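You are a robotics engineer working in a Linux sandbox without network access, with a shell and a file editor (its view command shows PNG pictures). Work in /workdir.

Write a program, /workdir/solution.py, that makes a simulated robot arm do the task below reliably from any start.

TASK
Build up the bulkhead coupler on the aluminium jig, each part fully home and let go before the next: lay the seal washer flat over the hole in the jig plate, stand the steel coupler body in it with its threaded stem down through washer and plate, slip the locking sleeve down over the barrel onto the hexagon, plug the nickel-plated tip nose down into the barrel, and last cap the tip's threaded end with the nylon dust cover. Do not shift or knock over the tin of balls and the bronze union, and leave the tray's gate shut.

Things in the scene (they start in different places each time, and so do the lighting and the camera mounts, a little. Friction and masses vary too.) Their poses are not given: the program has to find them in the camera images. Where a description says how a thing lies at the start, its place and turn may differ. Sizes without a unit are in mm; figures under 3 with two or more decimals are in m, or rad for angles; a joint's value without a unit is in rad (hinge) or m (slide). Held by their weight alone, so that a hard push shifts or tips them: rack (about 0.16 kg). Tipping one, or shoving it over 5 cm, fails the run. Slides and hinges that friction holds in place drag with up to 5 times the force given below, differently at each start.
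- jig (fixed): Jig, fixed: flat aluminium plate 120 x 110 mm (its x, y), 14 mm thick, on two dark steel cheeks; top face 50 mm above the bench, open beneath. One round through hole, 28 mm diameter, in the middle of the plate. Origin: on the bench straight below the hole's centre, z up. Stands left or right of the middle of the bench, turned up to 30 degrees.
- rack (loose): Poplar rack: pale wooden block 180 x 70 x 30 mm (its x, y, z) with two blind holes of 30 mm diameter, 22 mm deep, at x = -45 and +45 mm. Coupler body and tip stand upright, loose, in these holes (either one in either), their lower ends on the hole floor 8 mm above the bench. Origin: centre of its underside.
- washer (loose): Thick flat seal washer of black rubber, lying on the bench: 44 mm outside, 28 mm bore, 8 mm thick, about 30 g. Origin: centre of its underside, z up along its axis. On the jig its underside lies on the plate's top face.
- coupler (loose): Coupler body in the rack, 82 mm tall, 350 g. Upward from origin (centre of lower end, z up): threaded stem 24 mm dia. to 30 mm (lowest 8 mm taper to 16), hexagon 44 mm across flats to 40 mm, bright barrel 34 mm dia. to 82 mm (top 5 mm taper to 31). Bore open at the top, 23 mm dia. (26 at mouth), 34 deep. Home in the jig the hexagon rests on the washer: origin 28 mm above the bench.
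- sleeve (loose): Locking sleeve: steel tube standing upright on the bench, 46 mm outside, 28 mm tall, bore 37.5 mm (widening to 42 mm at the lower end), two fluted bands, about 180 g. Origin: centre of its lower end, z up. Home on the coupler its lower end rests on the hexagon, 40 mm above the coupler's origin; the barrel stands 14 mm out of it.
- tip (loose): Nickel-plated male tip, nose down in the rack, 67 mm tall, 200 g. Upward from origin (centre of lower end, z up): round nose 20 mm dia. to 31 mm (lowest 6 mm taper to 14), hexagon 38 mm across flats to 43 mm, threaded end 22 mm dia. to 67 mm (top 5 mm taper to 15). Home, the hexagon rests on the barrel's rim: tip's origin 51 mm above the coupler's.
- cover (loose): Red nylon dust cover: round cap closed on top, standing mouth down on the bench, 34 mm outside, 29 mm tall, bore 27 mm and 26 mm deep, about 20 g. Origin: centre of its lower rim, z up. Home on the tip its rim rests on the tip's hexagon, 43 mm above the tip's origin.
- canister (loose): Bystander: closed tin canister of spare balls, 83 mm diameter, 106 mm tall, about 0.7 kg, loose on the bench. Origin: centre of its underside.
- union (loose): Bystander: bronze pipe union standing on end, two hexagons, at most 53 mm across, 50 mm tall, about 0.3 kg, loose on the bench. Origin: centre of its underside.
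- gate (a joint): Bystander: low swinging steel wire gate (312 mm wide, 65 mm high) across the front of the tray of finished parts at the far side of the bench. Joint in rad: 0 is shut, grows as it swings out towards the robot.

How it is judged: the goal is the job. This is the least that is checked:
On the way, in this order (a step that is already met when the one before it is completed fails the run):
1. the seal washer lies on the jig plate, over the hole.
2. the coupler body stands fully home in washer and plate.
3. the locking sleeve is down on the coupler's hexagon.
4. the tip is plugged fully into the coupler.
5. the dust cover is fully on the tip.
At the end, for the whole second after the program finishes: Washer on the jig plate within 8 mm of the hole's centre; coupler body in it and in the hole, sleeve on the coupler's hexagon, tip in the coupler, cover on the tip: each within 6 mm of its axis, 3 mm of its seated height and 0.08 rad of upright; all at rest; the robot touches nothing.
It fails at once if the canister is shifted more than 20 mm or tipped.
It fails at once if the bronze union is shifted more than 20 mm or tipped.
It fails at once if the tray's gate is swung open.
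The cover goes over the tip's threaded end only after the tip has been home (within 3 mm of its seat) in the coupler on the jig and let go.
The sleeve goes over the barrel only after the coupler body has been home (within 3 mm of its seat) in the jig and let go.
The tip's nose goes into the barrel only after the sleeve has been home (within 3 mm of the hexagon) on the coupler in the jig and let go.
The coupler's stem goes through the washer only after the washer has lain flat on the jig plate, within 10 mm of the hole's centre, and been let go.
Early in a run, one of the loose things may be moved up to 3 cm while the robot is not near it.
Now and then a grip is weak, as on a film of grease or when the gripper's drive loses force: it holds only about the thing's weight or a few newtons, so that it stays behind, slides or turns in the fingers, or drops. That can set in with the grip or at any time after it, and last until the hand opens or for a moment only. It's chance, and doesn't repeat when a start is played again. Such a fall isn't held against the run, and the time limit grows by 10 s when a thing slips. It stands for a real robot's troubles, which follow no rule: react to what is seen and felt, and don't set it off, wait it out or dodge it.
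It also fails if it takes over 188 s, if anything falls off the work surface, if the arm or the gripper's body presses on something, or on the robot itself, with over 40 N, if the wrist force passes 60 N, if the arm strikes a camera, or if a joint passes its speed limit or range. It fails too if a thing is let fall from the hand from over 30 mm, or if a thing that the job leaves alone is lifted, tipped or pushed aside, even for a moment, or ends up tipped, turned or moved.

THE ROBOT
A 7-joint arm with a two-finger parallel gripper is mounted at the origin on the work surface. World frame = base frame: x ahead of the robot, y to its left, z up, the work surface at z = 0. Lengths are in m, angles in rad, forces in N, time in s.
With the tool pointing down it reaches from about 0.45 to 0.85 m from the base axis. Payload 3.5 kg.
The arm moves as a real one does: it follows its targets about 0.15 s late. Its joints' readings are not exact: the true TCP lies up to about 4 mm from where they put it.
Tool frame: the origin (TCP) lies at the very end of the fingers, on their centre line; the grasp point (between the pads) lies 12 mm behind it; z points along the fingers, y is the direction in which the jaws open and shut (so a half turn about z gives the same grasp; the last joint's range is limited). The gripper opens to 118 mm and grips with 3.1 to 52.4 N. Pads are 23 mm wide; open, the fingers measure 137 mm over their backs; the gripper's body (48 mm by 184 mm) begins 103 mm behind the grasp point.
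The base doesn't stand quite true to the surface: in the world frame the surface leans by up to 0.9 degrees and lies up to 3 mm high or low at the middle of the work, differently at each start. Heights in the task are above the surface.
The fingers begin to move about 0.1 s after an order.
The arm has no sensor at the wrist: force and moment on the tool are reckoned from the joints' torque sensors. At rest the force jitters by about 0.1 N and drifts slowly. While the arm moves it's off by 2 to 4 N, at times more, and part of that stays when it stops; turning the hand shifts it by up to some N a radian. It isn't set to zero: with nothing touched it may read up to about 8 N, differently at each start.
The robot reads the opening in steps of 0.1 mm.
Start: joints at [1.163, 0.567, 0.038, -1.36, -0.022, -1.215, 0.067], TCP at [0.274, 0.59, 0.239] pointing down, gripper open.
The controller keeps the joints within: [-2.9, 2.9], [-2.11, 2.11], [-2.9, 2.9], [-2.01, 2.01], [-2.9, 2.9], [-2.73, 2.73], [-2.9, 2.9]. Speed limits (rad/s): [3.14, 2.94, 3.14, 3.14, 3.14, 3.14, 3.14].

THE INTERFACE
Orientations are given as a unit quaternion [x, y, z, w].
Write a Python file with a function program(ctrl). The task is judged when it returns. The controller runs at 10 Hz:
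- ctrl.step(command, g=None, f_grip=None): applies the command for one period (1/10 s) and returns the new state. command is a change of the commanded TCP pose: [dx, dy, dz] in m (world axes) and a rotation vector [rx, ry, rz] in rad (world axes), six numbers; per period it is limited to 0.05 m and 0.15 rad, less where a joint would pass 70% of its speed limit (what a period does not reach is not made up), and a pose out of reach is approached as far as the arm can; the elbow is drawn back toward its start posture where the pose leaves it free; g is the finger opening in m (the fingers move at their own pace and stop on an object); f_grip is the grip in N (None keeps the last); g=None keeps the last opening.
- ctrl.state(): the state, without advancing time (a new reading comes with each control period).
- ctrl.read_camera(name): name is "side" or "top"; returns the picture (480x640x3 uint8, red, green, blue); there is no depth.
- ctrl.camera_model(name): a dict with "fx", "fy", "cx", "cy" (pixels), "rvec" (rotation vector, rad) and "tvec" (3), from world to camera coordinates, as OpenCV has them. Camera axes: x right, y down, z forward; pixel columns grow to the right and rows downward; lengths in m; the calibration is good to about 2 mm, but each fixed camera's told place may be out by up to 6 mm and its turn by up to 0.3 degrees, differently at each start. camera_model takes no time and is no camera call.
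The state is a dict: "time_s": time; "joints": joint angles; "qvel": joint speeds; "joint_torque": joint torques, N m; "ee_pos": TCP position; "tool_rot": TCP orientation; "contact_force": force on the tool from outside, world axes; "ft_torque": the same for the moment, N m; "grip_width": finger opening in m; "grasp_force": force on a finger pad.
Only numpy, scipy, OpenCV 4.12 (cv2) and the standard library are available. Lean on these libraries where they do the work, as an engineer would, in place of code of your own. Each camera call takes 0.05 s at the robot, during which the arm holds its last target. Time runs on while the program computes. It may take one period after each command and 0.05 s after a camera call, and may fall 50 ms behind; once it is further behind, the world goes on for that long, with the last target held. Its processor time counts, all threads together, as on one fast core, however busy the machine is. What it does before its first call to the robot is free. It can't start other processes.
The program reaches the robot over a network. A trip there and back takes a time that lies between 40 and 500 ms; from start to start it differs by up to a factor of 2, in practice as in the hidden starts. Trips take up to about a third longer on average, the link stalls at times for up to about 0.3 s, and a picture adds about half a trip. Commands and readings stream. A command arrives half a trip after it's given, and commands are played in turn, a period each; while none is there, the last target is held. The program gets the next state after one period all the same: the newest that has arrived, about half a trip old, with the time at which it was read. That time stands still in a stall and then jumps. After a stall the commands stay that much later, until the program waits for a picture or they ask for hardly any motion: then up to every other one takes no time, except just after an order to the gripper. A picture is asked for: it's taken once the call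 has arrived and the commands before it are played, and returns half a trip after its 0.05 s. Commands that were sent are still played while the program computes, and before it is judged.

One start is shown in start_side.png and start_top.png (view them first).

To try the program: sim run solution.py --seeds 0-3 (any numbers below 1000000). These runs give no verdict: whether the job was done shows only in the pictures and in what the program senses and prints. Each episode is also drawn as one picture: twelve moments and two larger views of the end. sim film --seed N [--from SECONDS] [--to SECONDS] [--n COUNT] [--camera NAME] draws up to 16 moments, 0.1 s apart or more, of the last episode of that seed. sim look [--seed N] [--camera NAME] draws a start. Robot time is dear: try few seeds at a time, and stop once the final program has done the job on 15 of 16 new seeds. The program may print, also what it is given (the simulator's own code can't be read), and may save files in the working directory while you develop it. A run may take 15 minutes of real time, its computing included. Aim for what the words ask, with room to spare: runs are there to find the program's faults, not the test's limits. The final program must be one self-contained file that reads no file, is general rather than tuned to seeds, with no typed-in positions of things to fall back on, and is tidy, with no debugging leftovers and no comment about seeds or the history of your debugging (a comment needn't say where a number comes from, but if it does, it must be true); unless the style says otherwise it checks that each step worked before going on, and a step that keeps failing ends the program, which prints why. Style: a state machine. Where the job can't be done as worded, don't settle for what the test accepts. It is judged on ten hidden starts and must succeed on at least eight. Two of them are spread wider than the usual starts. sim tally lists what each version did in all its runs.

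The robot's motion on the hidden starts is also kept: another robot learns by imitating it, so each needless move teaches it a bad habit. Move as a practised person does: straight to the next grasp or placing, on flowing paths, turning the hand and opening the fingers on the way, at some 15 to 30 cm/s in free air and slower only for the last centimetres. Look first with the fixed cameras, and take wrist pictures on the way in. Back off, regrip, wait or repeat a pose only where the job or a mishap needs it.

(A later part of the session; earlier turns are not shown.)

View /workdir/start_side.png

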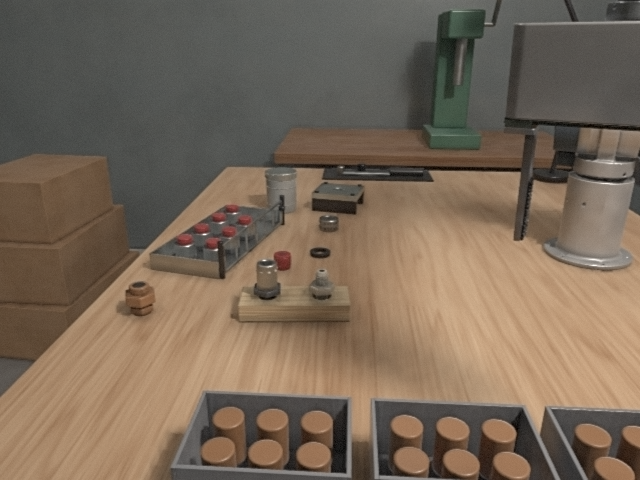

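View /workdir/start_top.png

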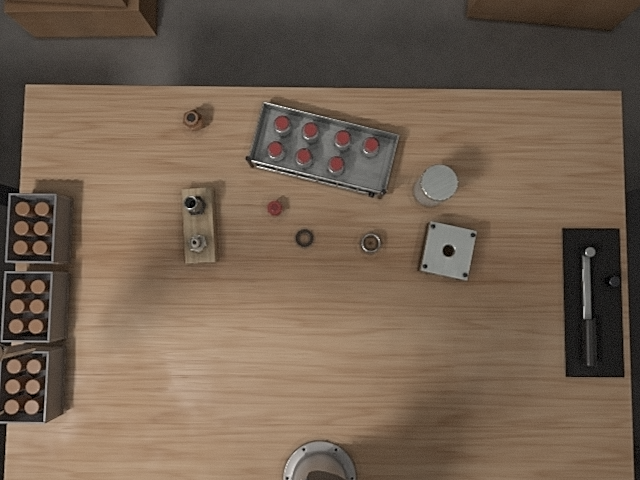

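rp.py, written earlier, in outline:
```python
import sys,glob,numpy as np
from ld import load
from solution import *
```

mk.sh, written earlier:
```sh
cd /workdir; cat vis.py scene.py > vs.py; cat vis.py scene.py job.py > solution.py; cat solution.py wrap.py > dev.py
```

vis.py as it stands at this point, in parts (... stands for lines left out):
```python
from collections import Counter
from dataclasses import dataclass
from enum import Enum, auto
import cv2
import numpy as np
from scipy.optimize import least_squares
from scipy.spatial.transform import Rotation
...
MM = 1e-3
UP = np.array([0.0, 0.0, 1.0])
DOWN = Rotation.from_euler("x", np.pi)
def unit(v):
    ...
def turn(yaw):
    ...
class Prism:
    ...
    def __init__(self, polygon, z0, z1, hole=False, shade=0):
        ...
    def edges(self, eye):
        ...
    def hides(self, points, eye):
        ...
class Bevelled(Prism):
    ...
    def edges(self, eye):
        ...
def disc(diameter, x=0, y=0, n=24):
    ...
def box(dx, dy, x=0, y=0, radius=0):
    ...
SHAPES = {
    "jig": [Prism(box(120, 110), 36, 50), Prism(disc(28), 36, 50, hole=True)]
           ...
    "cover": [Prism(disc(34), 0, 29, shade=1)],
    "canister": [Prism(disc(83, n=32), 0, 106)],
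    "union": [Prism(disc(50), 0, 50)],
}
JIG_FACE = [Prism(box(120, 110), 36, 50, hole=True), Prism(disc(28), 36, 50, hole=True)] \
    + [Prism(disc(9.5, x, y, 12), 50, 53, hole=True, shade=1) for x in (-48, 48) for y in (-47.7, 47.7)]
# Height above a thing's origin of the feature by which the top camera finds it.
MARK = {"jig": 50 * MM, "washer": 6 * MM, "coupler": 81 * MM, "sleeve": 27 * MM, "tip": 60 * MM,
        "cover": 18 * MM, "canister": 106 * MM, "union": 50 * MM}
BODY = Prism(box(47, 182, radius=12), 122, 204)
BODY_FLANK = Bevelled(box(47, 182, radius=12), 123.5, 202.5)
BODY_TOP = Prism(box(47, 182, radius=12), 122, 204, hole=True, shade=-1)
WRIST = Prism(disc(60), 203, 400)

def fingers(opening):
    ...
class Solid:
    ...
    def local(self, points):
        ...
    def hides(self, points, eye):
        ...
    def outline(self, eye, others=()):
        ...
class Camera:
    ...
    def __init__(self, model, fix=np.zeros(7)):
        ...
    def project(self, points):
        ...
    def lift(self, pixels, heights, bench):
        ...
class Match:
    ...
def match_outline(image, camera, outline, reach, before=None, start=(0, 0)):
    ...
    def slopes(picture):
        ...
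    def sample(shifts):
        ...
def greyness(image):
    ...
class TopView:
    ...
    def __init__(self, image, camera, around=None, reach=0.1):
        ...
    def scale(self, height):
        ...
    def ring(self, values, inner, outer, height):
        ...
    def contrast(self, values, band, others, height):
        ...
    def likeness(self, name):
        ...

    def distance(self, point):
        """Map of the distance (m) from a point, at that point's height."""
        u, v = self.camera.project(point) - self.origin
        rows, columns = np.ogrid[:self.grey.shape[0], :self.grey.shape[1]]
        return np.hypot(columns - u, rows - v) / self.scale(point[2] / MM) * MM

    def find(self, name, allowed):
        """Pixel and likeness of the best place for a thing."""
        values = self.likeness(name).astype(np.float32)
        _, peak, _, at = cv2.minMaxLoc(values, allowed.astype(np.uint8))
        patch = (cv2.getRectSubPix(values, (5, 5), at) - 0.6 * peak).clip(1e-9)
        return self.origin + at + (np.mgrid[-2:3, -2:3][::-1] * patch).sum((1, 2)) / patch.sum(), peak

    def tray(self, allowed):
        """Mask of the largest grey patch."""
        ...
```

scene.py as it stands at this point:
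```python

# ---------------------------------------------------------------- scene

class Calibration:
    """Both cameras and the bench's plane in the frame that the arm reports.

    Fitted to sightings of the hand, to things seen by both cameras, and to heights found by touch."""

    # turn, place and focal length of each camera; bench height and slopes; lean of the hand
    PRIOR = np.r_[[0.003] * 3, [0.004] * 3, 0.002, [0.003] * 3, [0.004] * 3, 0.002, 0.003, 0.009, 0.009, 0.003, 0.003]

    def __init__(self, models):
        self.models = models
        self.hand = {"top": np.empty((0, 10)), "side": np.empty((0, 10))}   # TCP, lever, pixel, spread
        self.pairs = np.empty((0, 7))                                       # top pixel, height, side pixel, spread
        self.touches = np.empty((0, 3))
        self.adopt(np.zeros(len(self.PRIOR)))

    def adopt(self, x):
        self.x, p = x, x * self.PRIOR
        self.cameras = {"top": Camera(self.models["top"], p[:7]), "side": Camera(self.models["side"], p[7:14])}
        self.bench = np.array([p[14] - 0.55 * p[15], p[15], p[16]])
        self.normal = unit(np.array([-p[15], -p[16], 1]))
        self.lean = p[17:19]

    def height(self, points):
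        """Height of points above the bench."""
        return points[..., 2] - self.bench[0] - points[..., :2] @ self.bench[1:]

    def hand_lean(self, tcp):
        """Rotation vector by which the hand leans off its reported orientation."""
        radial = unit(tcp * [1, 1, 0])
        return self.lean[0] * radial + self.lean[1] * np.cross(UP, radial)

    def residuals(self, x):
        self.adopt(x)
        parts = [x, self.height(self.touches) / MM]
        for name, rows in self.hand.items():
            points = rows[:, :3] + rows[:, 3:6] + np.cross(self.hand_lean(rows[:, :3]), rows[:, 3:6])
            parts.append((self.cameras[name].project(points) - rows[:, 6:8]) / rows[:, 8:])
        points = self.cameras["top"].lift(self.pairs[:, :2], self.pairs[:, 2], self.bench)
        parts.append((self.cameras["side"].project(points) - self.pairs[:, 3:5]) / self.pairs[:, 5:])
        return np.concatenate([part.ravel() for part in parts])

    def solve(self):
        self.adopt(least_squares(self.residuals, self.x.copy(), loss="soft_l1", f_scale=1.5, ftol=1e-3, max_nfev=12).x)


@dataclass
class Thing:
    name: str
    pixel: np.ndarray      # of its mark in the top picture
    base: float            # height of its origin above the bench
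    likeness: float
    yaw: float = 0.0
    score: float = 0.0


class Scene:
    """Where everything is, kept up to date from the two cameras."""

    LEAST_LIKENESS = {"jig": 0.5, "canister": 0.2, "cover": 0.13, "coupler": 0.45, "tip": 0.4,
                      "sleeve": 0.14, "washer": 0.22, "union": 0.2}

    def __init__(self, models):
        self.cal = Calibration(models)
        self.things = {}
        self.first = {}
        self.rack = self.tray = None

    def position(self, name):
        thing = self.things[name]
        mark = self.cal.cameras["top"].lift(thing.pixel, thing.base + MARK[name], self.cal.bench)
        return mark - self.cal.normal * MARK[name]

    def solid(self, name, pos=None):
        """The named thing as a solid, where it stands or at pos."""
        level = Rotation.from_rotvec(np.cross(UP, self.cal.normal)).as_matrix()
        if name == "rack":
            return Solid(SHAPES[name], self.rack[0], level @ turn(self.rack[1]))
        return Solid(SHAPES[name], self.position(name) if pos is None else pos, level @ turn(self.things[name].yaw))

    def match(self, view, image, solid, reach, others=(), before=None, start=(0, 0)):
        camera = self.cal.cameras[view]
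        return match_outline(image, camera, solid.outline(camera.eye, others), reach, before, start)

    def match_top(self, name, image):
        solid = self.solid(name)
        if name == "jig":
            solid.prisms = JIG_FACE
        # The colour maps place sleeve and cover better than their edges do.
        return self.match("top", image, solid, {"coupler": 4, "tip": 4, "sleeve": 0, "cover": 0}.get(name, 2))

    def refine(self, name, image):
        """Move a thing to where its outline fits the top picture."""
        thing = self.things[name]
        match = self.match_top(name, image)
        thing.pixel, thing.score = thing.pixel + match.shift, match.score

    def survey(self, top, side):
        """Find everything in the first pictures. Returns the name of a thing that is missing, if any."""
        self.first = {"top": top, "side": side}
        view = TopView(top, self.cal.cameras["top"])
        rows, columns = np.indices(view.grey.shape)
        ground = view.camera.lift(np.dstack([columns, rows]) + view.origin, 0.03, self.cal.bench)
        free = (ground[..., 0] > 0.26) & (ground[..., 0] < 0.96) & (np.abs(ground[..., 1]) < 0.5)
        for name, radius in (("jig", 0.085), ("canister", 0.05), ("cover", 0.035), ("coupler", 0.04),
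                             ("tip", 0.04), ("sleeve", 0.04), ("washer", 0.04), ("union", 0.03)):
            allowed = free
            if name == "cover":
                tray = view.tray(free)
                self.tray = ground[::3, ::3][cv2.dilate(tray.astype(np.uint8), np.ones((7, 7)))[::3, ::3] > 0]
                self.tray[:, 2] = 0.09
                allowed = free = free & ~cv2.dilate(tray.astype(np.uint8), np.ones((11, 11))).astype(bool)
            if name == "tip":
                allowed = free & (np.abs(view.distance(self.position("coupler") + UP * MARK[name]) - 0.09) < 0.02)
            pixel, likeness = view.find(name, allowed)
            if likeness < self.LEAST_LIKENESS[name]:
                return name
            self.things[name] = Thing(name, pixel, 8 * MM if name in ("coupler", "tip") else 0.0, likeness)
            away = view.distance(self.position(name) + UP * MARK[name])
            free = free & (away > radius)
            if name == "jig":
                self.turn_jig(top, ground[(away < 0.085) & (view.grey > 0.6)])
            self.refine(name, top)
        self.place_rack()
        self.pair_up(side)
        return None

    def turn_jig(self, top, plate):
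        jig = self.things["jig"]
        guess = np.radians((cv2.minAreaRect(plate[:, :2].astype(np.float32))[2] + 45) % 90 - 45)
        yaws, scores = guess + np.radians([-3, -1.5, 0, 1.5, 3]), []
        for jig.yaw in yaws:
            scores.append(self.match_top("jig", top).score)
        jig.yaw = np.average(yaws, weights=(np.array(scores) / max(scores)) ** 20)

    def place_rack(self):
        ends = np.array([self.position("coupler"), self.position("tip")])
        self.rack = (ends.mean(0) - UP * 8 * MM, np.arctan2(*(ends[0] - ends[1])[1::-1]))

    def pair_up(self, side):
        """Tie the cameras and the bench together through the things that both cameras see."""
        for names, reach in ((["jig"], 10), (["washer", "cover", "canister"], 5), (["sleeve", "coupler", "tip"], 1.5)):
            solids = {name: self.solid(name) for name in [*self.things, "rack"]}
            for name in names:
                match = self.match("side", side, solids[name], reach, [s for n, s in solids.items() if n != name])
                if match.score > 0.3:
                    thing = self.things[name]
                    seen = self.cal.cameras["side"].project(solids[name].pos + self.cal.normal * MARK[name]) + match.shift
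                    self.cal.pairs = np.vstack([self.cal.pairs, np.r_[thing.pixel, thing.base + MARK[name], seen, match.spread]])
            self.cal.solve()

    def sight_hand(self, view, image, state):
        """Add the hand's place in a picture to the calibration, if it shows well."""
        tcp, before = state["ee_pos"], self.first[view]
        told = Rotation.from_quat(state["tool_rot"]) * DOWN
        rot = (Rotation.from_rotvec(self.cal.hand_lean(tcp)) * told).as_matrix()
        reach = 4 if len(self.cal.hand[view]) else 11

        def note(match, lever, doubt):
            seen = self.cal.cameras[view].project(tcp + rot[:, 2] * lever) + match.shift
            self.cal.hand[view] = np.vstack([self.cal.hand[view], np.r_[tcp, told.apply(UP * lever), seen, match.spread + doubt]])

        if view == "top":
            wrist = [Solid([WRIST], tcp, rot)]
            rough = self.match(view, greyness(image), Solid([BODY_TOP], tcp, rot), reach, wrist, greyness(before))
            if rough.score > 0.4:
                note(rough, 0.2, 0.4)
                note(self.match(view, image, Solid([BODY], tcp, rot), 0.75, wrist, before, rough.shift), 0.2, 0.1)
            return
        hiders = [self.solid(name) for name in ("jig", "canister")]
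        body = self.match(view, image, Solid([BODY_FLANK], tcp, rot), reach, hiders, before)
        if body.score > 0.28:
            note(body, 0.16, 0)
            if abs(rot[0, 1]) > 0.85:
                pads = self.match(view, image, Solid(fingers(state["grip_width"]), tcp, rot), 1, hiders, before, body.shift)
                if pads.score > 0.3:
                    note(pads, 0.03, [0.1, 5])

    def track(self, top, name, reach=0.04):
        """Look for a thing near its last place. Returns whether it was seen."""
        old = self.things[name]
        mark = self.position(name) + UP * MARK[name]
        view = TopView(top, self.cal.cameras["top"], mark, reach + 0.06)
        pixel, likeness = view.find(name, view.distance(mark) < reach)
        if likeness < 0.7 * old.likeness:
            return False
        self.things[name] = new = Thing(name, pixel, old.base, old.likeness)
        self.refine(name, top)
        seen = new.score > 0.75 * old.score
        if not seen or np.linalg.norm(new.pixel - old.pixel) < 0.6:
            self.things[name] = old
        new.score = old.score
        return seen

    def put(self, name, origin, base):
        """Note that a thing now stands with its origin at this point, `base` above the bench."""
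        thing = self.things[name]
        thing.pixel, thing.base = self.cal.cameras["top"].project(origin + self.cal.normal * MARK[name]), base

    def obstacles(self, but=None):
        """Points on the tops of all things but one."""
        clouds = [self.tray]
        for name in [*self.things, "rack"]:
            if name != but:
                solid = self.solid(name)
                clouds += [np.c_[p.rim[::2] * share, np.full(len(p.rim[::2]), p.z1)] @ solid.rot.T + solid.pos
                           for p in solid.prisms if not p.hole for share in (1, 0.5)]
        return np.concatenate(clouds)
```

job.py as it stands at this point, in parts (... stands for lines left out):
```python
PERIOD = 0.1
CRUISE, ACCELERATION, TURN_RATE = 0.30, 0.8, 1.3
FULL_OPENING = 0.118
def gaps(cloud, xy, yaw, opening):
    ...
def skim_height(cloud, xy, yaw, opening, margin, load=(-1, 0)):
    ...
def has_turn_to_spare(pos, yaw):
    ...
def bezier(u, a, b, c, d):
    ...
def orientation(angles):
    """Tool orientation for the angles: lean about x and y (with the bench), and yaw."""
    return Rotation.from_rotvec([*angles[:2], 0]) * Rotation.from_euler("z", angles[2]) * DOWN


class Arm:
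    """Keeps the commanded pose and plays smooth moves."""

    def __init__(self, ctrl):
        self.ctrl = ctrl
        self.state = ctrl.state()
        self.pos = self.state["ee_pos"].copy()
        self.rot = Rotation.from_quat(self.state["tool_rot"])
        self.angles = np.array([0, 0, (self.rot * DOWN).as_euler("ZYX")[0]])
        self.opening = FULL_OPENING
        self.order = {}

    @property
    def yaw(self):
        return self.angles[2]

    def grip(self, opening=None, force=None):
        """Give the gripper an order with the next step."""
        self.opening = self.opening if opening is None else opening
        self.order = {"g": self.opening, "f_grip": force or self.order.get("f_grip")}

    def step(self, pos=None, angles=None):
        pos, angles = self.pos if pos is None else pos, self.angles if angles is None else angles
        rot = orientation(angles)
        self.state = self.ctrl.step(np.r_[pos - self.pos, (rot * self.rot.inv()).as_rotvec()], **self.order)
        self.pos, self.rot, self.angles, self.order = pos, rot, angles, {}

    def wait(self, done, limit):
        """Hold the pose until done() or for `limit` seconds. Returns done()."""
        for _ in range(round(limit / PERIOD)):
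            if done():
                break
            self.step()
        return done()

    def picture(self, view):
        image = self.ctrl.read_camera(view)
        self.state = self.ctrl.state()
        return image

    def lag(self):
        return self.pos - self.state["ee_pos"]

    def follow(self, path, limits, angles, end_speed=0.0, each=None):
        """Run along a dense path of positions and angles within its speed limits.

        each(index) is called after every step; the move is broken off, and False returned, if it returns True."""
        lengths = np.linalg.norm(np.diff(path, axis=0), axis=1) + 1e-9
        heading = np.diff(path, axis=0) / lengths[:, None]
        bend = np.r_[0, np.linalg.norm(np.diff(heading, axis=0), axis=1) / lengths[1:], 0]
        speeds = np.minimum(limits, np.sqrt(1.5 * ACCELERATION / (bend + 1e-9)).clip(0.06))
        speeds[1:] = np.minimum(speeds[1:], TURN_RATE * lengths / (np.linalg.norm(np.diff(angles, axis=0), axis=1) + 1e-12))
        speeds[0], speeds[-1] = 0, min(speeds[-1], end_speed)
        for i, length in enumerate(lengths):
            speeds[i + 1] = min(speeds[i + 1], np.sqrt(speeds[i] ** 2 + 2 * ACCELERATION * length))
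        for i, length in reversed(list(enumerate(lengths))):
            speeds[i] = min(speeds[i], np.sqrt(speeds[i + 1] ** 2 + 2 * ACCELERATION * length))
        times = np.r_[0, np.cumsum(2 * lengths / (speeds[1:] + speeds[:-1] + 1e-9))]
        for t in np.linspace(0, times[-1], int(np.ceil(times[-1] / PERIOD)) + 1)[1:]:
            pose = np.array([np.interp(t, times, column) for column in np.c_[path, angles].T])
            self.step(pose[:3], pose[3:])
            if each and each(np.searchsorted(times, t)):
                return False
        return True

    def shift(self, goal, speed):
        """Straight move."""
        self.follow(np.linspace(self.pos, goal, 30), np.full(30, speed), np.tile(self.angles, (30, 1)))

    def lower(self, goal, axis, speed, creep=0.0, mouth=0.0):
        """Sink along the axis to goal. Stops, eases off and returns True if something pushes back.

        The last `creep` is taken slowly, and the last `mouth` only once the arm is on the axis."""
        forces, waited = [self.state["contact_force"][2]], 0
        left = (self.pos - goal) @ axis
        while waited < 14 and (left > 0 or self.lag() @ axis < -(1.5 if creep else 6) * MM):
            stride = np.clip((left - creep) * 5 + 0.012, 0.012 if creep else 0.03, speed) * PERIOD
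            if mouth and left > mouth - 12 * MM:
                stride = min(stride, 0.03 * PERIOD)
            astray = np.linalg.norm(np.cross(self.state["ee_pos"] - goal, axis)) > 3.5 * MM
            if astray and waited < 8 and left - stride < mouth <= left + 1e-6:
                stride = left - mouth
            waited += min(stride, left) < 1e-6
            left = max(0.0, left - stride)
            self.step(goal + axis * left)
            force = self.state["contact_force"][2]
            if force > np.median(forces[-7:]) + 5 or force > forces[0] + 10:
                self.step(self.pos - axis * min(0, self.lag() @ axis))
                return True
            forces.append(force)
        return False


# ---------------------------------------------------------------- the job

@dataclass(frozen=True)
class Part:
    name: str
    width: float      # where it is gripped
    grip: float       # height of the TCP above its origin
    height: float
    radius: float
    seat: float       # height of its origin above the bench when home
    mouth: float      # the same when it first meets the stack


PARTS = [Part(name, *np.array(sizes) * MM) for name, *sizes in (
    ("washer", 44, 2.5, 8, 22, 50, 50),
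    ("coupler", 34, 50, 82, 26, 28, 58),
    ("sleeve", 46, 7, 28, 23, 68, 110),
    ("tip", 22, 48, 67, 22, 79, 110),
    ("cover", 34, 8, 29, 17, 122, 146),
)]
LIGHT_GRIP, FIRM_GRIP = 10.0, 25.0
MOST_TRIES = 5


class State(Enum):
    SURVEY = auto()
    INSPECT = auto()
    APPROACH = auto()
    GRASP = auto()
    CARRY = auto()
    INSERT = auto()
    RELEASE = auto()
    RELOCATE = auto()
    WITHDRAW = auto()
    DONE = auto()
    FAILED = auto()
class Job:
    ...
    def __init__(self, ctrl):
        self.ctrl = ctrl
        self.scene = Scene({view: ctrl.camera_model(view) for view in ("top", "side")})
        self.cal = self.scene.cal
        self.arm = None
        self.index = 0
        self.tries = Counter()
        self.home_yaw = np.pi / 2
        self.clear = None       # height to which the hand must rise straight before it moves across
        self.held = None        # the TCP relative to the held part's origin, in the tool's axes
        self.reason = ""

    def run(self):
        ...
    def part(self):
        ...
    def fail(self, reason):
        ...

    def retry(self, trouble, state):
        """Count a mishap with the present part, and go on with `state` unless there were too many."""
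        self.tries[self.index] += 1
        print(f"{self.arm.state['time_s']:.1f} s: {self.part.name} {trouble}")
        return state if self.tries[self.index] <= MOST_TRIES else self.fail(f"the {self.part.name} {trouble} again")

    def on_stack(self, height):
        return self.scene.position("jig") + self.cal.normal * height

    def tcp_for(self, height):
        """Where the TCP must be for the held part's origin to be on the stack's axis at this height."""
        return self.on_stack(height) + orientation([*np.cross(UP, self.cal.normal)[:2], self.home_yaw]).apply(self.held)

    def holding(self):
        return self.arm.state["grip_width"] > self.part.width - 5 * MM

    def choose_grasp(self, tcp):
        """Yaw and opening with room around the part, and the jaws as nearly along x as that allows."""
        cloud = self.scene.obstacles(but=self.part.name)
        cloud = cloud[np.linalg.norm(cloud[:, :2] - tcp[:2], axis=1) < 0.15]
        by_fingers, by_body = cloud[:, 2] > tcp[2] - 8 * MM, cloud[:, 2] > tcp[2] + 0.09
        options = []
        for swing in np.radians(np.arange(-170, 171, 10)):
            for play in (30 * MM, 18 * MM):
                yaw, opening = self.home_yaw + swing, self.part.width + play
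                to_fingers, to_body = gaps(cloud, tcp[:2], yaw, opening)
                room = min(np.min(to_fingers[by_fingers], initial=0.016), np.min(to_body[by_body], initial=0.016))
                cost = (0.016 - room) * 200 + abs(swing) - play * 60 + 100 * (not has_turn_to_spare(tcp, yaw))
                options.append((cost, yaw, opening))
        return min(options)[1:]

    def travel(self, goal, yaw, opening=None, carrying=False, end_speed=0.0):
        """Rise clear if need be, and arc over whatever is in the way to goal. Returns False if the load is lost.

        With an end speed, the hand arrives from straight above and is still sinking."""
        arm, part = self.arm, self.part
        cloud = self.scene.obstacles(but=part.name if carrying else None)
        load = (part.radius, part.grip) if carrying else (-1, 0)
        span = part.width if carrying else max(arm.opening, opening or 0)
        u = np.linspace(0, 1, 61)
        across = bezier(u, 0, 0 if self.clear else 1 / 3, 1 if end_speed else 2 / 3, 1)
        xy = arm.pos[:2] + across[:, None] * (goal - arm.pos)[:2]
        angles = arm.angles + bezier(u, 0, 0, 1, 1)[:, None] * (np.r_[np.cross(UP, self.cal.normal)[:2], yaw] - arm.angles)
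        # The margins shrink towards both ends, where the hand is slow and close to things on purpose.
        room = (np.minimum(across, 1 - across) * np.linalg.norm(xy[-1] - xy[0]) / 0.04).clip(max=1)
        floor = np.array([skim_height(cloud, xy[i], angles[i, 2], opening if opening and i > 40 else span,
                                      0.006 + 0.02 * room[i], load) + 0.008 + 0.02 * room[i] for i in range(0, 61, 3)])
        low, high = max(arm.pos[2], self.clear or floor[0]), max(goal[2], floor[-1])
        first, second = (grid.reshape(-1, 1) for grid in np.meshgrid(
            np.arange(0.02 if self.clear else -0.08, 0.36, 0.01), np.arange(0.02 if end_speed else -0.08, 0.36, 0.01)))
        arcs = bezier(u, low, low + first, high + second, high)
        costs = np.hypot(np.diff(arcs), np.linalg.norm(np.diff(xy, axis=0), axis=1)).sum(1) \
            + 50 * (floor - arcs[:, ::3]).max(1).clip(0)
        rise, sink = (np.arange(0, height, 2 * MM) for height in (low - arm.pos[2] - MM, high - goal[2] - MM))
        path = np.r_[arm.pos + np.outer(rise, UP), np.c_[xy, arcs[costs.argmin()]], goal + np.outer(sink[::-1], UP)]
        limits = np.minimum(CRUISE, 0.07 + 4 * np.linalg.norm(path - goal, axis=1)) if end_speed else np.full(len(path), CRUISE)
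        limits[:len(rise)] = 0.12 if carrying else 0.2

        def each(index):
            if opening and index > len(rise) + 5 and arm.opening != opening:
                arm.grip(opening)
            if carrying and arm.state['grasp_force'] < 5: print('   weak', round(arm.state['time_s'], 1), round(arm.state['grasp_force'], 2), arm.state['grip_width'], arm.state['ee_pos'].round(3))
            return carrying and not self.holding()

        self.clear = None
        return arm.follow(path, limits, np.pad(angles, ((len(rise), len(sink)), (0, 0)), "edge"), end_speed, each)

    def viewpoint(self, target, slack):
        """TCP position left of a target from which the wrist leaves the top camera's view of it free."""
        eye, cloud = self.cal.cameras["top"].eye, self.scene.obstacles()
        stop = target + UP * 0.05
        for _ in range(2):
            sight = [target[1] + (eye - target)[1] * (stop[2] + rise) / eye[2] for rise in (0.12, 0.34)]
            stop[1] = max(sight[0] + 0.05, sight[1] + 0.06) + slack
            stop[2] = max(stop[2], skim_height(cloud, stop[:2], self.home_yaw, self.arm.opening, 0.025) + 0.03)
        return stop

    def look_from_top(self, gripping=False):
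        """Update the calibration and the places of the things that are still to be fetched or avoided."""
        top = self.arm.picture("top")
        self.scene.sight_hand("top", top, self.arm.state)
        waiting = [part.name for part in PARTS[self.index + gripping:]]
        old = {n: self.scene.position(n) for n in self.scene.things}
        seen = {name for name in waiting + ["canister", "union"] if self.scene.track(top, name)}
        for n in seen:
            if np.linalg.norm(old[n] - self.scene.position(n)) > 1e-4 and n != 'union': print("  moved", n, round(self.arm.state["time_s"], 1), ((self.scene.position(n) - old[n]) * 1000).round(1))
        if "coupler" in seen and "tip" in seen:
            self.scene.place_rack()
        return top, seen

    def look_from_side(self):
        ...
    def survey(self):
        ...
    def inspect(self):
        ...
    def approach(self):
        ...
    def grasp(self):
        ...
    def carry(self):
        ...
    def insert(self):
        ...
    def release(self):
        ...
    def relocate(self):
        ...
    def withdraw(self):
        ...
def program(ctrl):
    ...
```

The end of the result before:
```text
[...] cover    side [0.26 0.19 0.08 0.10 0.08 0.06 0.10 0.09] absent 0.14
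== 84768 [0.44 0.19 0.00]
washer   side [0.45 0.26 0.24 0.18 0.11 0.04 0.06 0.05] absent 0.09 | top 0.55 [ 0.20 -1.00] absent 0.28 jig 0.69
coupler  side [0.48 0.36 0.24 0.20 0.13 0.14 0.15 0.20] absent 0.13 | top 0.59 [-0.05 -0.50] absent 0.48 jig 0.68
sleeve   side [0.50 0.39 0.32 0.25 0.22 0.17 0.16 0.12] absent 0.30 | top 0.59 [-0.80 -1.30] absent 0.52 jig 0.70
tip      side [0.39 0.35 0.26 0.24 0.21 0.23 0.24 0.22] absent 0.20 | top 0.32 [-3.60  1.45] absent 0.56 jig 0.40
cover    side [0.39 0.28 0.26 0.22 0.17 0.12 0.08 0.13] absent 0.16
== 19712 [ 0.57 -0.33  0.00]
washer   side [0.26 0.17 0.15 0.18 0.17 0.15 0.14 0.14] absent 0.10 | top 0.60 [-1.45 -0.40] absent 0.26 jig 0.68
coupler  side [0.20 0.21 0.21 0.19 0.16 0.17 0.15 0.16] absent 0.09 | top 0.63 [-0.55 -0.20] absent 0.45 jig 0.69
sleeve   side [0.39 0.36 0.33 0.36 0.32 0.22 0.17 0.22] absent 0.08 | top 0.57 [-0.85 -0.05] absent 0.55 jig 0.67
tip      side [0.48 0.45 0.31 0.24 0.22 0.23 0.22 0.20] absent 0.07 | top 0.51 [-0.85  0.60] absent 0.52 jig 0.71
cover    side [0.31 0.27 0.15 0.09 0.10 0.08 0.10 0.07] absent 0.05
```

```bash
cd /workdir; cat > t12.py <<'E'
from rp import *
import copy
np.set_printoptions(precision=1,floatmode='fixed')
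for n in '57852 01820 86384 09411 85548 47880 24542 84768 19712'.split():
    d=load(n);P=d['pics'];S=Scene(d['m']);S.survey(P[0]['im'],P[1]['im']);print('==',n)
    for name in('tip','coupler'):
        t0=copy.deepcopy(S.things[name]);A=[];B=[]
        for p in P:
            if p['view']!='top':continue
            if p['tag']=='grasp:'+name:break
            S.things[name]=copy.deepcopy(t0);m=S.match_top(name,p['im'])
            if m.score<.75*t0.score:continue
            pos=S.position(name);A.append(m.shift)
            h=.067 if name=='tip' else .081
            v=TopView(p['im'],S.cal.cameras['top'],pos+UP*h,.05)
            val=v.contrast(-v.light,(0,4),[(6,9)],70) if name=='tip' else v.contrast(-v.light,(0,11),[(13,16)],90)
            v.likeness=lambda n:val
            px,pk=v.find(name,v.distance(pos+UP*h)<.007);B.append(px-S.cal.cameras['top'].project(pos+S.cal.normal*h))
        S.things[name]=t0
        print(name,'edge',*A,'\n     dot',*B)
E
python3 t12.py
```

```text
== 57852
tip edge [-0.0 -0.0] [-0.2 -0.2] [-0.4  0.0] [-0.2  0.2] [-0.8  0.3] [-0.0 -0.0] [-0.3  0.1] [-0.0 -0.0] 
     dot [0.1 0.8] [0.3 0.7] [0.4 0.6] [0.3 0.7] [0.2 0.8] [0.3 0.8] [0.3 0.5] [0.3 0.7]
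coupler edge [-0.0 -0.0] [ 0.2 -0.2] [ 0.2 -0.2] [ 0.2 -0.2] 
     dot [-0.1  0.1] [0.1 0.0] [0.2 0.1] [ 0.1 -0.0]
== 01820
tip edge [-0.0 -0.0] [-0.2 -0.2] [-0.2 -0.2] [ 0.3 -0.1] [ 0.3 -0.1] [0.8 0.6] [0.1 0.5] [0.1 0.5] 
     dot [0.1 0.2] [0.1 0.2] [0.1 0.2] [0.1 0.2] [0.1 0.2] [0.5 0.6] [0.6 0.6] [0.6 0.6]
coupler edge [-0.0 -0.0] [-0.0 -0.3] [ 0.0 -0.3] [ 0.0 -0.3] 
     dot [-0.1  0.2] [-0.2  0.2] [-0.1  0.2] [-0.2  0.2]
== 86384
tip edge [-0.0 -0.0] [-0.0 -0.0] [-0.4 -1.4] [-0.0 -0.0] [-0.4 -1.4] [-0.5 -0.8] [-0.4 -1.3] 
     dot [-0.3 -0.8] [-0.3 -0.7] [-0.3 -0.8] [-0.3 -0.8] [-0.3 -0.8] [-0.1 -0.8] [-0.4 -0.9]
coupler edge [-0.0 -0.0] [-0.0 -0.0] [ 0.2 -0.1] [-0.0 -0.0] 
     dot [-0.2 -0.1] [-0.0 -0.0] [-0.1  0.0] [-0.2 -0.1]
== 09411
tip edge [-0.2  0.3] [ 0.1 -0.3] [ 0.0 -0.3] [ 0.0 -0.3] [-0.5 -0.2] [-0.1 -0.3] [-0.1 -0.3] 
     dot [-0.6  0.1] [-0.6  0.1] [-0.6  0.1] [-0.6  0.1] [-0.6  0.3] [-0.7  0.3] [-0.7  0.3]
coupler edge [-0.0 -0.0] [-0.0 -0.0] [-0.0 -0.0] [-0.0 -0.0] 
     dot [0.4 0.3] [0.4 0.3] [0.3 0.3] [0.3 0.3]
== 85548
tip edge [-0.0 -0.0] [-0.0 -0.0] [-0.0 -0.0] [-0.2  0.1] [-0.1  0.7] [0.3 0.8] [-0.2  0.7] 
     dot [0.3 0.8] [0.3 0.8] [0.2 0.8] [0.3 0.8] [0.4 1.5] [0.4 1.5] [0.4 1.5]
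coupler edge [-0.0 -0.0] [-0.3 -0.0] 
     dot [-0.0 -0.1] [-0.1 -0.1]
== 47880
tip edge [-0.0 -0.0] [-0.0 -0.0] [-0.0 -0.0] [-0.0 -0.0] [-0.5  0.9] [-0.6  0.9] [-0.6  0.9] 
     dot [-0.4 -0.1] [-0.4 -0.1] [-0.4 -0.1] [-0.4 -0.1] [-0.8  1.1] [-0.9  1.1] [-0.9  1.1]
coupler edge [ 0.2 -0.1] [ 0.2 -0.2] [ 0.2 -0.1] [ 0.2 -0.2] 
     dot [-0.4  0.2] [-0.3  0.2] [-0.3  0.2] [-0.4  0.1]
== 24542
tip edge [-0.0 -0.0] [-0.0 -0.0] [-0.0 -0.0] [0.2 1.0] [0.2 0.7] [0.2 1.0] 
     dot [0.5 0.3] [0.5 0.3] [0.5 0.3] [0.8 0.9] [0.9 0.9] [0.8 0.9]
coupler edge [ 0.3 -0.2] [ 0.3 -0.3] [ 0.2 -0.3] 
     dot [ 0.3 -0.1] [ 0.2 -0.1] [ 0.2 -0.1]
== 84768
tip edge [-0.0 -0.0] [-0.0 -0.0] [-0.0 -0.0] [-0.0 -0.0] [-0.3  0.3] [-0.2  0.5] [-0.2  0.3] 
     dot [0.1 0.3] [0.1 0.3] [0.1 0.3] [0.1 0.3] [-0.2  0.7] [-0.2  0.7] [-0.2  0.7]
coupler edge [-0.2  0.5] [-0.3  0.5] [-0.1  0.7] [-0.0 -0.0] 
     dot [-0.3  0.1] [-0.3  0.1] [-0.2  0.1] [-0.3  0.1]
== 19712
tip edge [-0.0 -0.0] [-0.0 -0.0] [-0.0 -0.0] [-0.0 -0.0] [0.3 0.6] [0.3 0.5] 
     dot [0.1 0.5] [0.0 0.4] [0.1 0.4] [0.1 0.5] [0.3 1.1] [0.3 1.1]
coupler edge [-0.0 -0.0] [-0.0 -0.0] [-0.0 -0.0] [-0.0 -0.0] 
     dot [-0.4 -0.1] [-0.4 -0.1] [-0.4 -0.0] [-0.4 -0.0]
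```

```bash
cd /workdir; python3 - <<'E'
s=open('vis.py').read()
s=s.replace('''    def find(self, name, allowed):
        """Pixel and likeness of the best place for a thing."""
        values = self.likeness(name).astype(np.float32)
''','''    def peak(self, values, allowed):
        """Pixel and value of a map's highest allowed point."""
        values = values.astype(np.float32)
''').replace('"tip": 60 * MM','"tip": 67 * MM')
open('vis.py','w').write(s)
s=open('scene.py').read()
s=s.replace("view.find(name, allowed)","view.peak(view.likeness(name), allowed)").replace("view.find(name, view.distance(mark) < reach)","view.peak(view.likeness(name), view.distance(mark) < reach)")
s=s.replace('''{"coupler": 4, "tip": 4, "sleeve": 0''','''{"coupler": 4, "tip": 5, "sleeve": 0''')
s=s.replace('''thing.pixel + match.shift, match.score
''','''thing.pixel + match.shift, match.score
        if name in BORES:
            mark = self.position(name) + UP * MARK[name]
            view, (bore, rim) = TopView(image, self.cal.cameras["top"], mark, 0.05), BORES[name]
            thing.pixel = view.peak(view.contrast(-view.light, bore, [rim], mark[2] / MM), view.distance(mark) < 6 * MM)[0]
''')
s=s.replace("np.linalg.norm(new.pixel - old.pixel) < 0.6","np.linalg.norm(new.pixel - old.pixel) < (0.3 if name in BORES else 1.2)")
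s=s.replace('''class Calibration:''','''BORES = {"coupler": ((0, 11), (13, 16)), "tip": ((0, 4), (6, 9))}   # radii of the dark bore and of the rim around it


class Calibration:''')
s=s.replace('''    def put(self''','''    def looks_seated(self, side, before, name, origin, hiders):
        """Whether a side picture shows the thing at origin rather than stuck higher up."""
        scores = [self.match("side", side, self.solid(name, origin + UP * lift * MM), 1.2, hiders, before).score
                  for lift in (0, 14, 22, 30, 40)]
        print("  seated?", np.round(scores, 2))
        return scores[0] > max(0.17, max(scores[1:]) - 0.02)

    def put(self''')
open('scene.py','w').write(s)

s=open('job.py').read()
a=s.index("    def lower(self");b=s.index("# ---------------------------------------------------------------- the job")
s=s[:a]+'''    def lower(self, goal, axis, speed, creep=None, mouth=None, abort=None):
        """Sink along the axis to goal. Stops, eases off and returns True if something pushes back.

        The last `creep` is taken slowly and the arm is seen to arrive. The point `mouth` above the goal
        is passed slowly, and only once the arm is on the axis."""
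        forces, waited = [self.state["contact_force"][2]], 0
        left = (self.pos - goal) @ axis
        while waited < 14 and not (abort and abort()):
            if left <= 0 and (creep is None or np.linalg.norm(self.lag()) < 1.3 * MM):
                break
            pace = min(speed, 0.03 + 5 * left if creep is None else 0.012 + 5 * max(0, left - creep))
            if mouth is not None:
                pace = min(pace, 0.02 + 5 * max(0, abs(left - mouth) - 4 * MM))
                astray = np.linalg.norm(np.cross(self.state["ee_pos"] - goal, axis)) > 3.5 * MM
                if astray and waited < 8 and 0 < left - mouth < 5 * MM:
                    pace = 0
            waited += min(pace, left) <= 0
            left = max(0.0, left - pace * PERIOD)
            self.step(goal + axis * left)
            force = self.state["contact_force"][2]
            if force > np.median(forces[-7:]) + 4.5 or force > forces[0] + 9:
                self.step(self.pos + axis * (MM - min(0, self.lag() @ axis)))
                return True
            forces.append(force)
        return False


'''+s[b:]
s=s.replace('''    mouth: float      # the same when it first meets the stack
''','''    mouth: float      # the same when it first meets the stack
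    press: float      # how far past the seat the hand may go to feel it
''')
s=s.replace('''    ("washer", 44, 2.5, 8, 22, 50, 50),
    ("coupler", 34, 50, 82, 26, 28, 58),
    ("sleeve", 46, 7, 28, 23, 68, 110),
    ("tip", 22, 48, 67, 22, 79, 110),
    ("cover", 34, 8, 29, 17, 122, 146),
''','''    ("washer", 44, 3.8, 8, 22, 50, 50, 0),
    ("coupler", 34, 51, 82, 26, 28, 58, 5),
    ("sleeve", 46, 8, 28, 23, 68, 110, 5),
    ("tip", 22, 49.5, 67, 22, 79, 110, 4),
    ("cover", 34, 8, 29, 17, 122, 146, 5),
''').replace("LIGHT_GRIP, FIRM_GRIP = 10.0, 25.0","SEATING_GRIP, CLOSING_GRIP, CARRYING_GRIP = 7.0, 10.0, 22.0")
s=s.replace("    RELOCATE = auto()\n","    REGRIP = auto()\n    UNJAM = auto()\n    SEARCH = auto()\n")
s=s.replace("        self.reason = \"\"\n","        self.source = None      # the TCP's place when the part was gripped\n        self.side = None        # the last side picture\n        self.felt_home = False\n        self.jams = 0\n        self.reason = \"\"\n")
a=s.index("    def travel(self");b=s.index("    def viewpoint")
t=s[a:b]
t=t.replace("            if carrying and arm.state['grasp_force'] < 5: print('   weak', round(arm.state['time_s'], 1), round(arm.state['grasp_force'], 2), arm.state['grip_width'], arm.state['ee_pos'].round(3))\n            return carrying and not self.holding()",
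"""            near_source = np.linalg.norm((arm.pos - path[0])[:2]) < 0.03
            return carrying and (not self.holding() or near_source and self.grip_is_weak())""").replace("Returns False if the load is lost.","Returns False if the grip fails.")
s=s[:a]+t+s[b:]
a=s.index("    def look_from_top")
s=s[:a]+'''    def look_from_top(self, waiting):
        """Update the calibration and the places of the waiting parts and the bystanders. Returns those seen."""
        self.top = self.arm.picture("top")
        self.scene.sight_hand("top", self.top, self.arm.state)
        old = {n: self.scene.position(n) for n in self.scene.things}
        seen = {name for name in [part.name for part in waiting] + ["canister", "union"] if self.scene.track(self.top, name)}
        for n in seen:
            if np.linalg.norm(old[n] - self.scene.position(n)) > (0.008 if n in ('union', 'canister') else 0.002): print("  moved", n, round(self.arm.state["time_s"], 1), ((self.scene.position(n) - old[n]) * 1000).round(1))
        if "coupler" in seen and "tip" in seen:
            self.scene.place_rack()
        return seen

    def look_from_side(self):
        self.side = self.arm.picture("side")
        self.scene.sight_hand("side", self.side, self.arm.state)
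        self.cal.solve()

    def look_from(self, stop):
        """Go to a viewpoint and use both cameras there. Returns the names of the things seen."""
        self.travel(stop, self.home_yaw)
        self.arm.wait(lambda: np.linalg.norm(self.arm.lag()) < 8 * MM, 0.6)
        seen = self.look_from_top(PARTS[self.index:])
        self.look_from_side()
        return seen

    def washer_offset(self):
        """How far the last top picture shows the washer from the hole; zero if the arm hides the jig."""
        if self.scene.match_top("jig", self.top).score < 0.8 * self.scene.things["jig"].score:
            return 0.0
        match = self.scene.match("top", self.top, self.scene.solid("washer"), 7)
        if match.score < 0.4:
            return np.inf
        self.scene.things["washer"].pixel += match.shift
        print("  washer at", ((self.scene.position("washer") - self.on_stack(PARTS[0].seat)) * 1000).round(1))
        return np.linalg.norm(self.scene.position("washer") - self.on_stack(PARTS[0].seat))

    def let_go(self):
        """Start opening the fingers around the part, which they must then leave straight upwards."""
        self.arm.grip(self.part.width + 18 * MM)
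        self.arm.step()
        self.clear = self.arm.pos[2] + self.part.height - self.part.grip + 0.012

    def wait_until_open(self):
        self.arm.wait(lambda: self.arm.state["grip_width"] > self.arm.opening - 8 * MM, 1.0)

    # ---- states

    def survey(self):
        missing = self.scene.survey(self.ctrl.read_camera("top"), self.ctrl.read_camera("side"))
        self.arm = Arm(self.ctrl)
        if missing:
            return self.fail(f"the {missing} is not to be seen")
        if not all(has_turn_to_spare(self.scene.position(name), self.home_yaw) for name in ["jig"] + [p.name for p in PARTS]):
            self.home_yaw = -np.pi / 2
        return State.INSPECT

    def inspect(self):
        """Stop just short of the first part, where both cameras see the hand and the part is still in view."""
        self.arm.grip(self.part.width + 30 * MM)
        if self.part.name in self.look_from(self.viewpoint(self.scene.position(self.part.name), 0.012)):
            return State.APPROACH
        return self.retry("is out of sight", State.SEARCH)

    def approach(self):
        arm, part, axis = self.arm, self.part, self.cal.normal
        tcp = self.scene.position(part.name) + axis * part.grip
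        yaw, opening = self.choose_grasp(tcp)
        self.travel(tcp + axis * (part.height - part.grip + 12 * MM), yaw, opening, end_speed=0.07)
        if arm.lower(tcp, axis, 0.07, creep=2 * MM if part.name in ("washer", "tip") else None):
            early = (arm.state["ee_pos"] - tcp) @ axis
            print("  touch in approach", early)
            arm.step(arm.pos + axis * 2 * MM)
            if early > 3 * MM:
                self.clear = arm.pos[2] + part.height
                return self.retry("is not where it was seen", State.SEARCH)
        return State.GRASP

    def grasp(self):
        """Close the fingers, using that time for pictures, and check the grip."""
        arm, part = self.arm, self.part
        arm.grip(part.width - 10 * MM, CLOSING_GRIP)
        arm.step()
        self.look_from_top(PARTS[self.index + 1:])
        self.look_from_side()
        if part.name == "coupler" and self.washer_offset() > 4.5 * MM:
            self.let_go()
            self.wait_until_open()
            self.index = 0
            return self.retry("is not over the hole", State.APPROACH if self.washer_offset() < np.inf else State.SEARCH)
        arm.wait(lambda: not self.grip_is_weak() or not self.holding(), 0.5)
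        self.source = arm.pos
        if abs(arm.state["grip_width"] - part.width) > 2.8 * MM:
            self.let_go()
            self.wait_until_open()
            return self.retry("was not gripped squarely", State.SEARCH)
        if self.grip_is_weak():
            return self.retry("is gripped too weakly", State.REGRIP)
        # The jaws centre the part along y; its place along the pads and its height are as they were met.
        self.held = arm.rot.inv().apply(arm.state["ee_pos"] - self.scene.position(part.name)) * [1, 0, 1]
        print("  held", (self.held * 1000).round(1), "jaw off", round(arm.rot.inv().apply(arm.state["ee_pos"] - self.scene.position(part.name))[1] * 1000, 1), "yaw", round(np.degrees(arm.yaw)), round(arm.state["grip_width"], 4))
        self.jams = 0
        return State.CARRY

    def carry(self):
        arm, part = self.arm, self.part
        arm.grip(force=CARRYING_GRIP)
        self.clear = arm.pos[2] + (0.04 if part.name in BORES else 0.025)
        if self.travel(self.tcp_for(part.mouth + 0.02), self.home_yaw, carrying=True, end_speed=0.07):
            return State.INSERT
        if self.holding():
            return self.retry("is slipping", State.REGRIP)
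        return self.retry("slipped from the fingers", State.SEARCH)

    def insert(self):
        """Lower the part with a grip so light that it slides in the fingers rather than being forced."""
        arm, part, axis = self.arm, self.part, self.cal.normal
        home, press = self.tcp_for(part.seat), 0 if self.jams else part.press
        arm.grip(force=SEATING_GRIP)
        felt = arm.lower(home - axis * press, axis, 0.07, creep=press + 2 * MM, abort=lambda: not self.holding(),
                         mouth=press + part.mouth - part.seat if part.mouth > part.seat else None)
        short = (arm.state["ee_pos"] - home) @ axis
        print(part.name, "felt", felt, ((arm.state["ee_pos"] - home) * 1000).round(1))
        if not self.holding():
            return self.retry("slipped from the fingers", State.SEARCH)
        if felt and short > 17 * MM:
            return self.retry("is caught on the rim", State.UNJAM)
        self.felt_home = short < 4.5 * MM and (felt or part.name == "washer" and not self.grip_is_weak())
        return State.RELEASE

    def release(self):
        """Open the fingers, using that time for pictures. The part must have been felt or be seen to be home."""
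        part, before = self.part, self.side
        self.let_go()
        self.look_from_top(PARTS[self.index + 1:])
        self.look_from_side()
        self.wait_until_open()
        hiders = [self.scene.solid(name) for name in ["jig", "canister"] + [p.name for p in PARTS[:self.index]]]
        if self.felt_home or self.scene.looks_seated(self.side, before, part.name, self.on_stack(part.seat), hiders):
            return self.next_part()
        return self.retry("does not look home", State.SEARCH)

    def regrip(self):
        """Set the part back down where it was taken from, open the fingers and grip it anew."""
        arm, axis = self.arm, self.cal.normal
        arm.wait(lambda: np.linalg.norm(arm.lag()) < 5 * MM, 0.4)
        if self.holding():
            arm.shift(self.source + axis * ((arm.pos - self.source) @ axis), 0.1)
            arm.lower(self.source, axis, 0.04, creep=2 * MM, abort=lambda: not self.holding())
        if not self.holding():
            return State.SEARCH
        self.let_go()
        self.wait_until_open()
        arm.lower(self.source, axis, 0.05)
        return State.GRASP

    def unjam(self):
        """Lift the part off the rim and aim to one side and then the other, along the pads."""
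        arm, part = self.arm, self.part
        self.held[2] = -((arm.state["ee_pos"] - self.on_stack(part.mouth)) @ self.cal.normal)
        self.jams += 1
        self.held[0] += 4.5 * MM * self.jams * (-1) ** self.jams
        arm.shift(arm.pos + UP * 0.01, 0.06)
        arm.shift(self.tcp_for(part.mouth + 0.01), 0.06)
        return State.INSERT

    def search(self):
        arm, part = self.arm, self.part
        arm.grip(part.width + 30 * MM)
        self.clear = self.clear or arm.pos[2] + 0.01
        seen = self.look_from(self.viewpoint(arm.state["ee_pos"] * [1, 1, 0], 0.12) + UP * 0.08)
        if part.name in seen or self.scene.track(self.top, part.name, 0.15):
            return State.APPROACH
        return self.fail("lost")

    def withdraw(self):
        self.arm.shift(self.arm.pos + UP * 0.06, 0.2)
        return State.DONE


def program(ctrl):
    Job(ctrl).run()
'''
s=s.replace('''    def on_stack(self''','''    def next_part(self):
        self.scene.put(self.part.name, self.on_stack(self.part.seat), self.part.seat)
        self.index += 1
        return State.APPROACH if self.index < len(PARTS) else State.WITHDRAW

    def on_stack(self''').replace('''    def choose_grasp''','''    def grip_is_weak(self):
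        return self.arm.state["grasp_force"] < 0.6 * SEATING_GRIP

    def choose_grasp''').replace("        self.side = None        # the last side picture\n","        self.top = self.side = None     # the last pictures\n")
open('job.py','w').write(s)
E
sh mk.sh; sim run dev.py --seeds 3,5,7,10-14 2>&1 | grep -v drawn
```

```text
seed 3: ran (32.6 s, 0.87 s of it while the program computed)
  peaks (forces smoothed over 0.04 s; joint_speed as a share of its limit): {'wrist_N': 54.57, 'joint_speed': 0.5}
  printed:
    log 79726
      held [-0.6  0.  -5.1] jaw off 1.3 yaw 90 0.0413
    5.8 s: washer slipped from the fingers
      moved washer 7.5 [-10.1  -1.7  -0.1]
    10.7 s: washer was not gripped squarely
      moved washer 12.5 [-17.   -3.1  -0.1]
    15.7 s: washer was not gripped squarely
      moved washer 17.4 [-16.2  -1.7  -0.1]
    20.4 s: washer was not gripped squarely
      moved washer 22.1 [-17.5  -2.3  -0.2]
    25.4 s: washer was not gripped squarely
      moved washer 27.1 [-16.1   5.7  -0.1]
    31.2 s: washer was not gripped squarely
    Stopped: the washer was not gripped squarely again.
seed 5: ran (45.34 s, 0.47 s of it while the program computed)
  peaks (forces smoothed over 0.04 s; joint_speed as a share of its limit): {'wrist_N': 13.45, 'joint_speed': 0.27}
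  printed:
    log 85548
      moved sleeve 4.2 [ 18.  -13.6  -0.2]
      moved coupler 6.2 [ 3.2  0.7 -0. ]
      held [-0.7  0.  -2.5] jaw off 0.3 yaw -90 0.0427
    washer felt False [0.6 0.1 0.7]
      moved coupler 9.6 [-3.3 -0.5  0. ]
      washer at [-0.3  3.   0. ]
      held [ -0.4  -0.  -51.8] jaw off -0.5 yaw -90 0.0331
    coupler felt True [ 0.6 -1.5 -2.4]
      held [-0.2 -0.  -8.5] jaw off -0.2 yaw -90 0.0457
    sleeve felt True [ 0.5 -0.4 -1. ]
      held [ -0.6   0.  -49.5] jaw off 0.2 yaw -90 0.0214
    tip felt False [ 0.2  0.  -3.2]
      seated? [0.52 0.28 0.24 0.26 0.24]
      held [-0.9 -0.  -8.2] jaw off -0.3 yaw -110 0.0335
    cover felt True [ 0.3 -0.2 -3.2]
    Assembly finished.
seed 7: ran (41.08 s, 0.4 s of it while the program computed)
  peaks (forces smoothed over 0.04 s; joint_speed as a share of its limit): {'wrist_N': 15.26, 'joint_speed': 0.32}
  printed:
    log 24542
      held [ 2.2 -0.  -1.6] jaw off -0.0 yaw -90 0.0428
    washer felt False [ 0.  -0.3  1. ]
      moved cover 8.7 [23.5  8.2  0.1]
      washer at [1.  0.8 0. ]
      held [ -0.8  -0.  -52. ] jaw off -0.5 yaw -90 0.0331
    coupler felt True [ 0.2 -1.1 -0.8]
      held [-0.7 -0.  -7.7] jaw off -0.0 yaw -90 0.045
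    sleeve felt True [ 0.1 -0.4 -3.3]
      held [  0.3   0.  -47.5] jaw off 0.6 yaw -90 0.0214
    tip felt True [ 0.4 -0.8 -2.4]
      moved union 32.5 [-10.    8.8   0.1]
      held [-0.5 -0.  -8.4] jaw off -0.7 yaw -90 0.0332
    cover felt True [ 0.3 -0.1 -1.7]
    Assembly finished.
seed 10: ran (42.44 s, 0.53 s of it while the program computed)
  peaks (forces smoothed over 0.04 s; joint_speed as a share of its limit): {'wrist_N': 14.62, 'joint_speed': 0.27}
  printed:
    log 71824
      moved cover 6.1 [-13.2   9.9   0.1]
      held [ 0.1 -0.  -3.9] jaw off -0.7 yaw 90 0.0428
    washer felt False [0.4 0.3 1. ]
      moved union 12.4 [ 5.1 40.   0.1]
      washer at [ 2.3 -0.3 -0. ]
      held [  0.1   0.  -50.8] jaw off 0.8 yaw 90 0.0331
    coupler felt True [0.6 0.5 2.2]
      moved union 17.3 [ -8.1 -36.9   0. ]
      held [ 0.9  0.  -8.9] jaw off 0.7 yaw 90 0.0455
    sleeve felt True [0.5 1.4 1.8]
      held [  0.2   0.  -50.3] jaw off 0.3 yaw 90 0.0214
    tip felt True [0.8 0.3 2.4]
      held [ 0.3  0.  -8.9] jaw off 0.1 yaw 90 0.0335
    cover felt True [0.8 0.4 1.3]
    Assembly finished.
seed 11: ran (67.78 s, 0.25 s of it while the program computed)
  peaks (forces smoothed over 0.04 s; joint_speed as a share of its limit): {'wrist_N': 41.21, 'joint_speed': 0.3}
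  printed:
    log 30368
      moved washer 4.1 [  6.  -21.    0.1]
    7.2 s: washer was not gripped squarely
      moved washer 9.2 [-7.4  8.  -0.1]
    13.0 s: washer was not gripped squarely
      moved washer 15.0 [-18.8   7.4  -0.2]
    18.8 s: washer was not gripped squarely
      held [-0.3 -0.  -4.8] jaw off -0.1 yaw 90 0.0419
    24.1 s: washer slipped from the fingers
      held [ 0.1  0.  -4.7] jaw off 0.0 yaw 90 0.042
    washer felt False [ 0.6 -0.6  1. ]
      washer at [ 1.1 -3.7  0. ]
      held [  0.3   0.  -51.8] jaw off 0.8 yaw 90 0.0331
    coupler felt True [ 0.9  0.3 -1.2]
      held [-0.5  0.  -9. ] jaw off 0.2 yaw 90 0.0455
    sleeve felt True [ 1.   0.3 -1.1]
      held [  0.1   0.  -50.1] jaw off 0.3 yaw 90 0.0214
    tip felt True [ 1.1  0.3 -0.6]
      held [-1.1 -0.  -8.9] jaw off -0.1 yaw 90 0.0332
    cover felt True [ 0.7  0.3 -0. ]
    Assembly finished.
seed 12: ran (47.7 s, 0.51 s of it while the program computed)
  peaks (forces smoothed over 0.04 s; joint_speed as a share of its limit): {'wrist_N': 15.69, 'joint_speed': 0.36}
  printed:
    log 17048
      moved sleeve 3.5 [20.3  8.7 -0. ]
      held [-0.7  0.  -5.1] jaw off 0.1 yaw 90 0.0423
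    6.2 s: washer slipped from the fingers
      moved washer 7.9 [-4.4 -4.6  0. ]
      held [ 0.2  0.  -5. ] jaw off 0.1 yaw 90 0.0426
    washer felt True [ 1.  -0.   1.6]
      washer at [ 1.9 -0.5  0. ]
      held [  0.5  -0.  -51. ] jaw off -0.1 yaw 90 0.0336
    coupler felt True [-0.1 -0.7  1.6]
      held [-0.1  0.  -8.2] jaw off 0.5 yaw 90 0.0447
    sleeve felt True [ 0.4  0.  -2. ]
      held [  0.5  -0.  -49. ] jaw off -0.2 yaw 90 0.0214
    tip felt True [ 0.4 -0.1 -0.6]
      held [ 1.6  0.  -9.2] jaw off 0.7 yaw 90 0.0337
    cover felt True [-0.1 -1.  -1.6]
    Assembly finished.
seed 13: ran (46.43 s, 0.28 s of it while the program computed)
  peaks (forces smoothed over 0.04 s; joint_speed as a share of its limit): {'wrist_N': 15.09, 'joint_speed': 0.45}
  printed:
    log 60890
      moved union 5.3 [2.4 9.4 0. ]
      moved cover 5.3 [ 15.2 -19.3  -0.2]
      held [ 0.3 -0.  -4.3] jaw off -0.9 yaw 90 0.0423
    washer felt False [-0.2 -0.7  1. ]
      moved union 8.6 [ -2.6 -10.4  -0. ]
      washer at [-0.3  2.3  0. ]
      held [  0.    0.  -53.1] jaw off 0.5 yaw 90 0.0333
    coupler felt True [ 0.1 -0.3 -1.5]
      held [-0.   0.  -8.2] jaw off 0.4 yaw 90 0.0453
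    sleeve felt True [ 0.6 -0.4  1.6]
      held [  0.4   0.  -50.1] jaw off 0.5 yaw 90 0.0214
    29.5 s: tip slipped from the fingers
      moved tip 30.8 [-3.8 -1.1  0. ]
      held [  0.2   0.  -50.4] jaw off 0.4 yaw 90 0.0214
    tip felt True [ 0.2 -0.1 -0.8]
      held [ 0.2  0.  -8.8] jaw off 0.4 yaw 90 0.0336
    cover felt True [ 0.4 -0.2 -0.4]
    Assembly finished.
seed 14: ran (43.81 s, 0.44 s of it while the program computed)
  peaks (forces smoothed over 0.04 s; joint_speed as a share of its limit): {'wrist_N': 16.01, 'joint_speed': 0.37}
  printed:
    log 29680
      held [ 0.  -0.  -4.5] jaw off -1.0 yaw 90 0.0427
    washer felt False [0.5 0.4 0.9]
      moved cover 12.9 [-15.2   5.7  -0.1]
      washer at [-0.  2. -0.]
      held [  1.   0. -52.] jaw off 0.3 yaw 90 0.0335
    coupler felt True [ 0.3 -1.2 -0.3]
      moved tip 18.5 [-1.8 -1.6  0. ]
      held [ 0.2 -0.  -8.6] jaw off -0.1 yaw 90 0.0457
    sleeve felt True [ 0.4 -0.3 -0.4]
      moved cover 24.9 [3.5 1.2 0. ]
      moved cover 29.4 [-3.6 -1.1 -0. ]
      held [  0.2   0.  -50.1] jaw off 0.2 yaw 90 0.0214
    tip felt True [ 0.4 -0.2  3.8]
      held [ 1.   0.  -9.5] jaw off 0.6 yaw 90 0.0336
    cover felt True [ 0.4 -0.4 -1.4]
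    Assembly finished.
8 run
```

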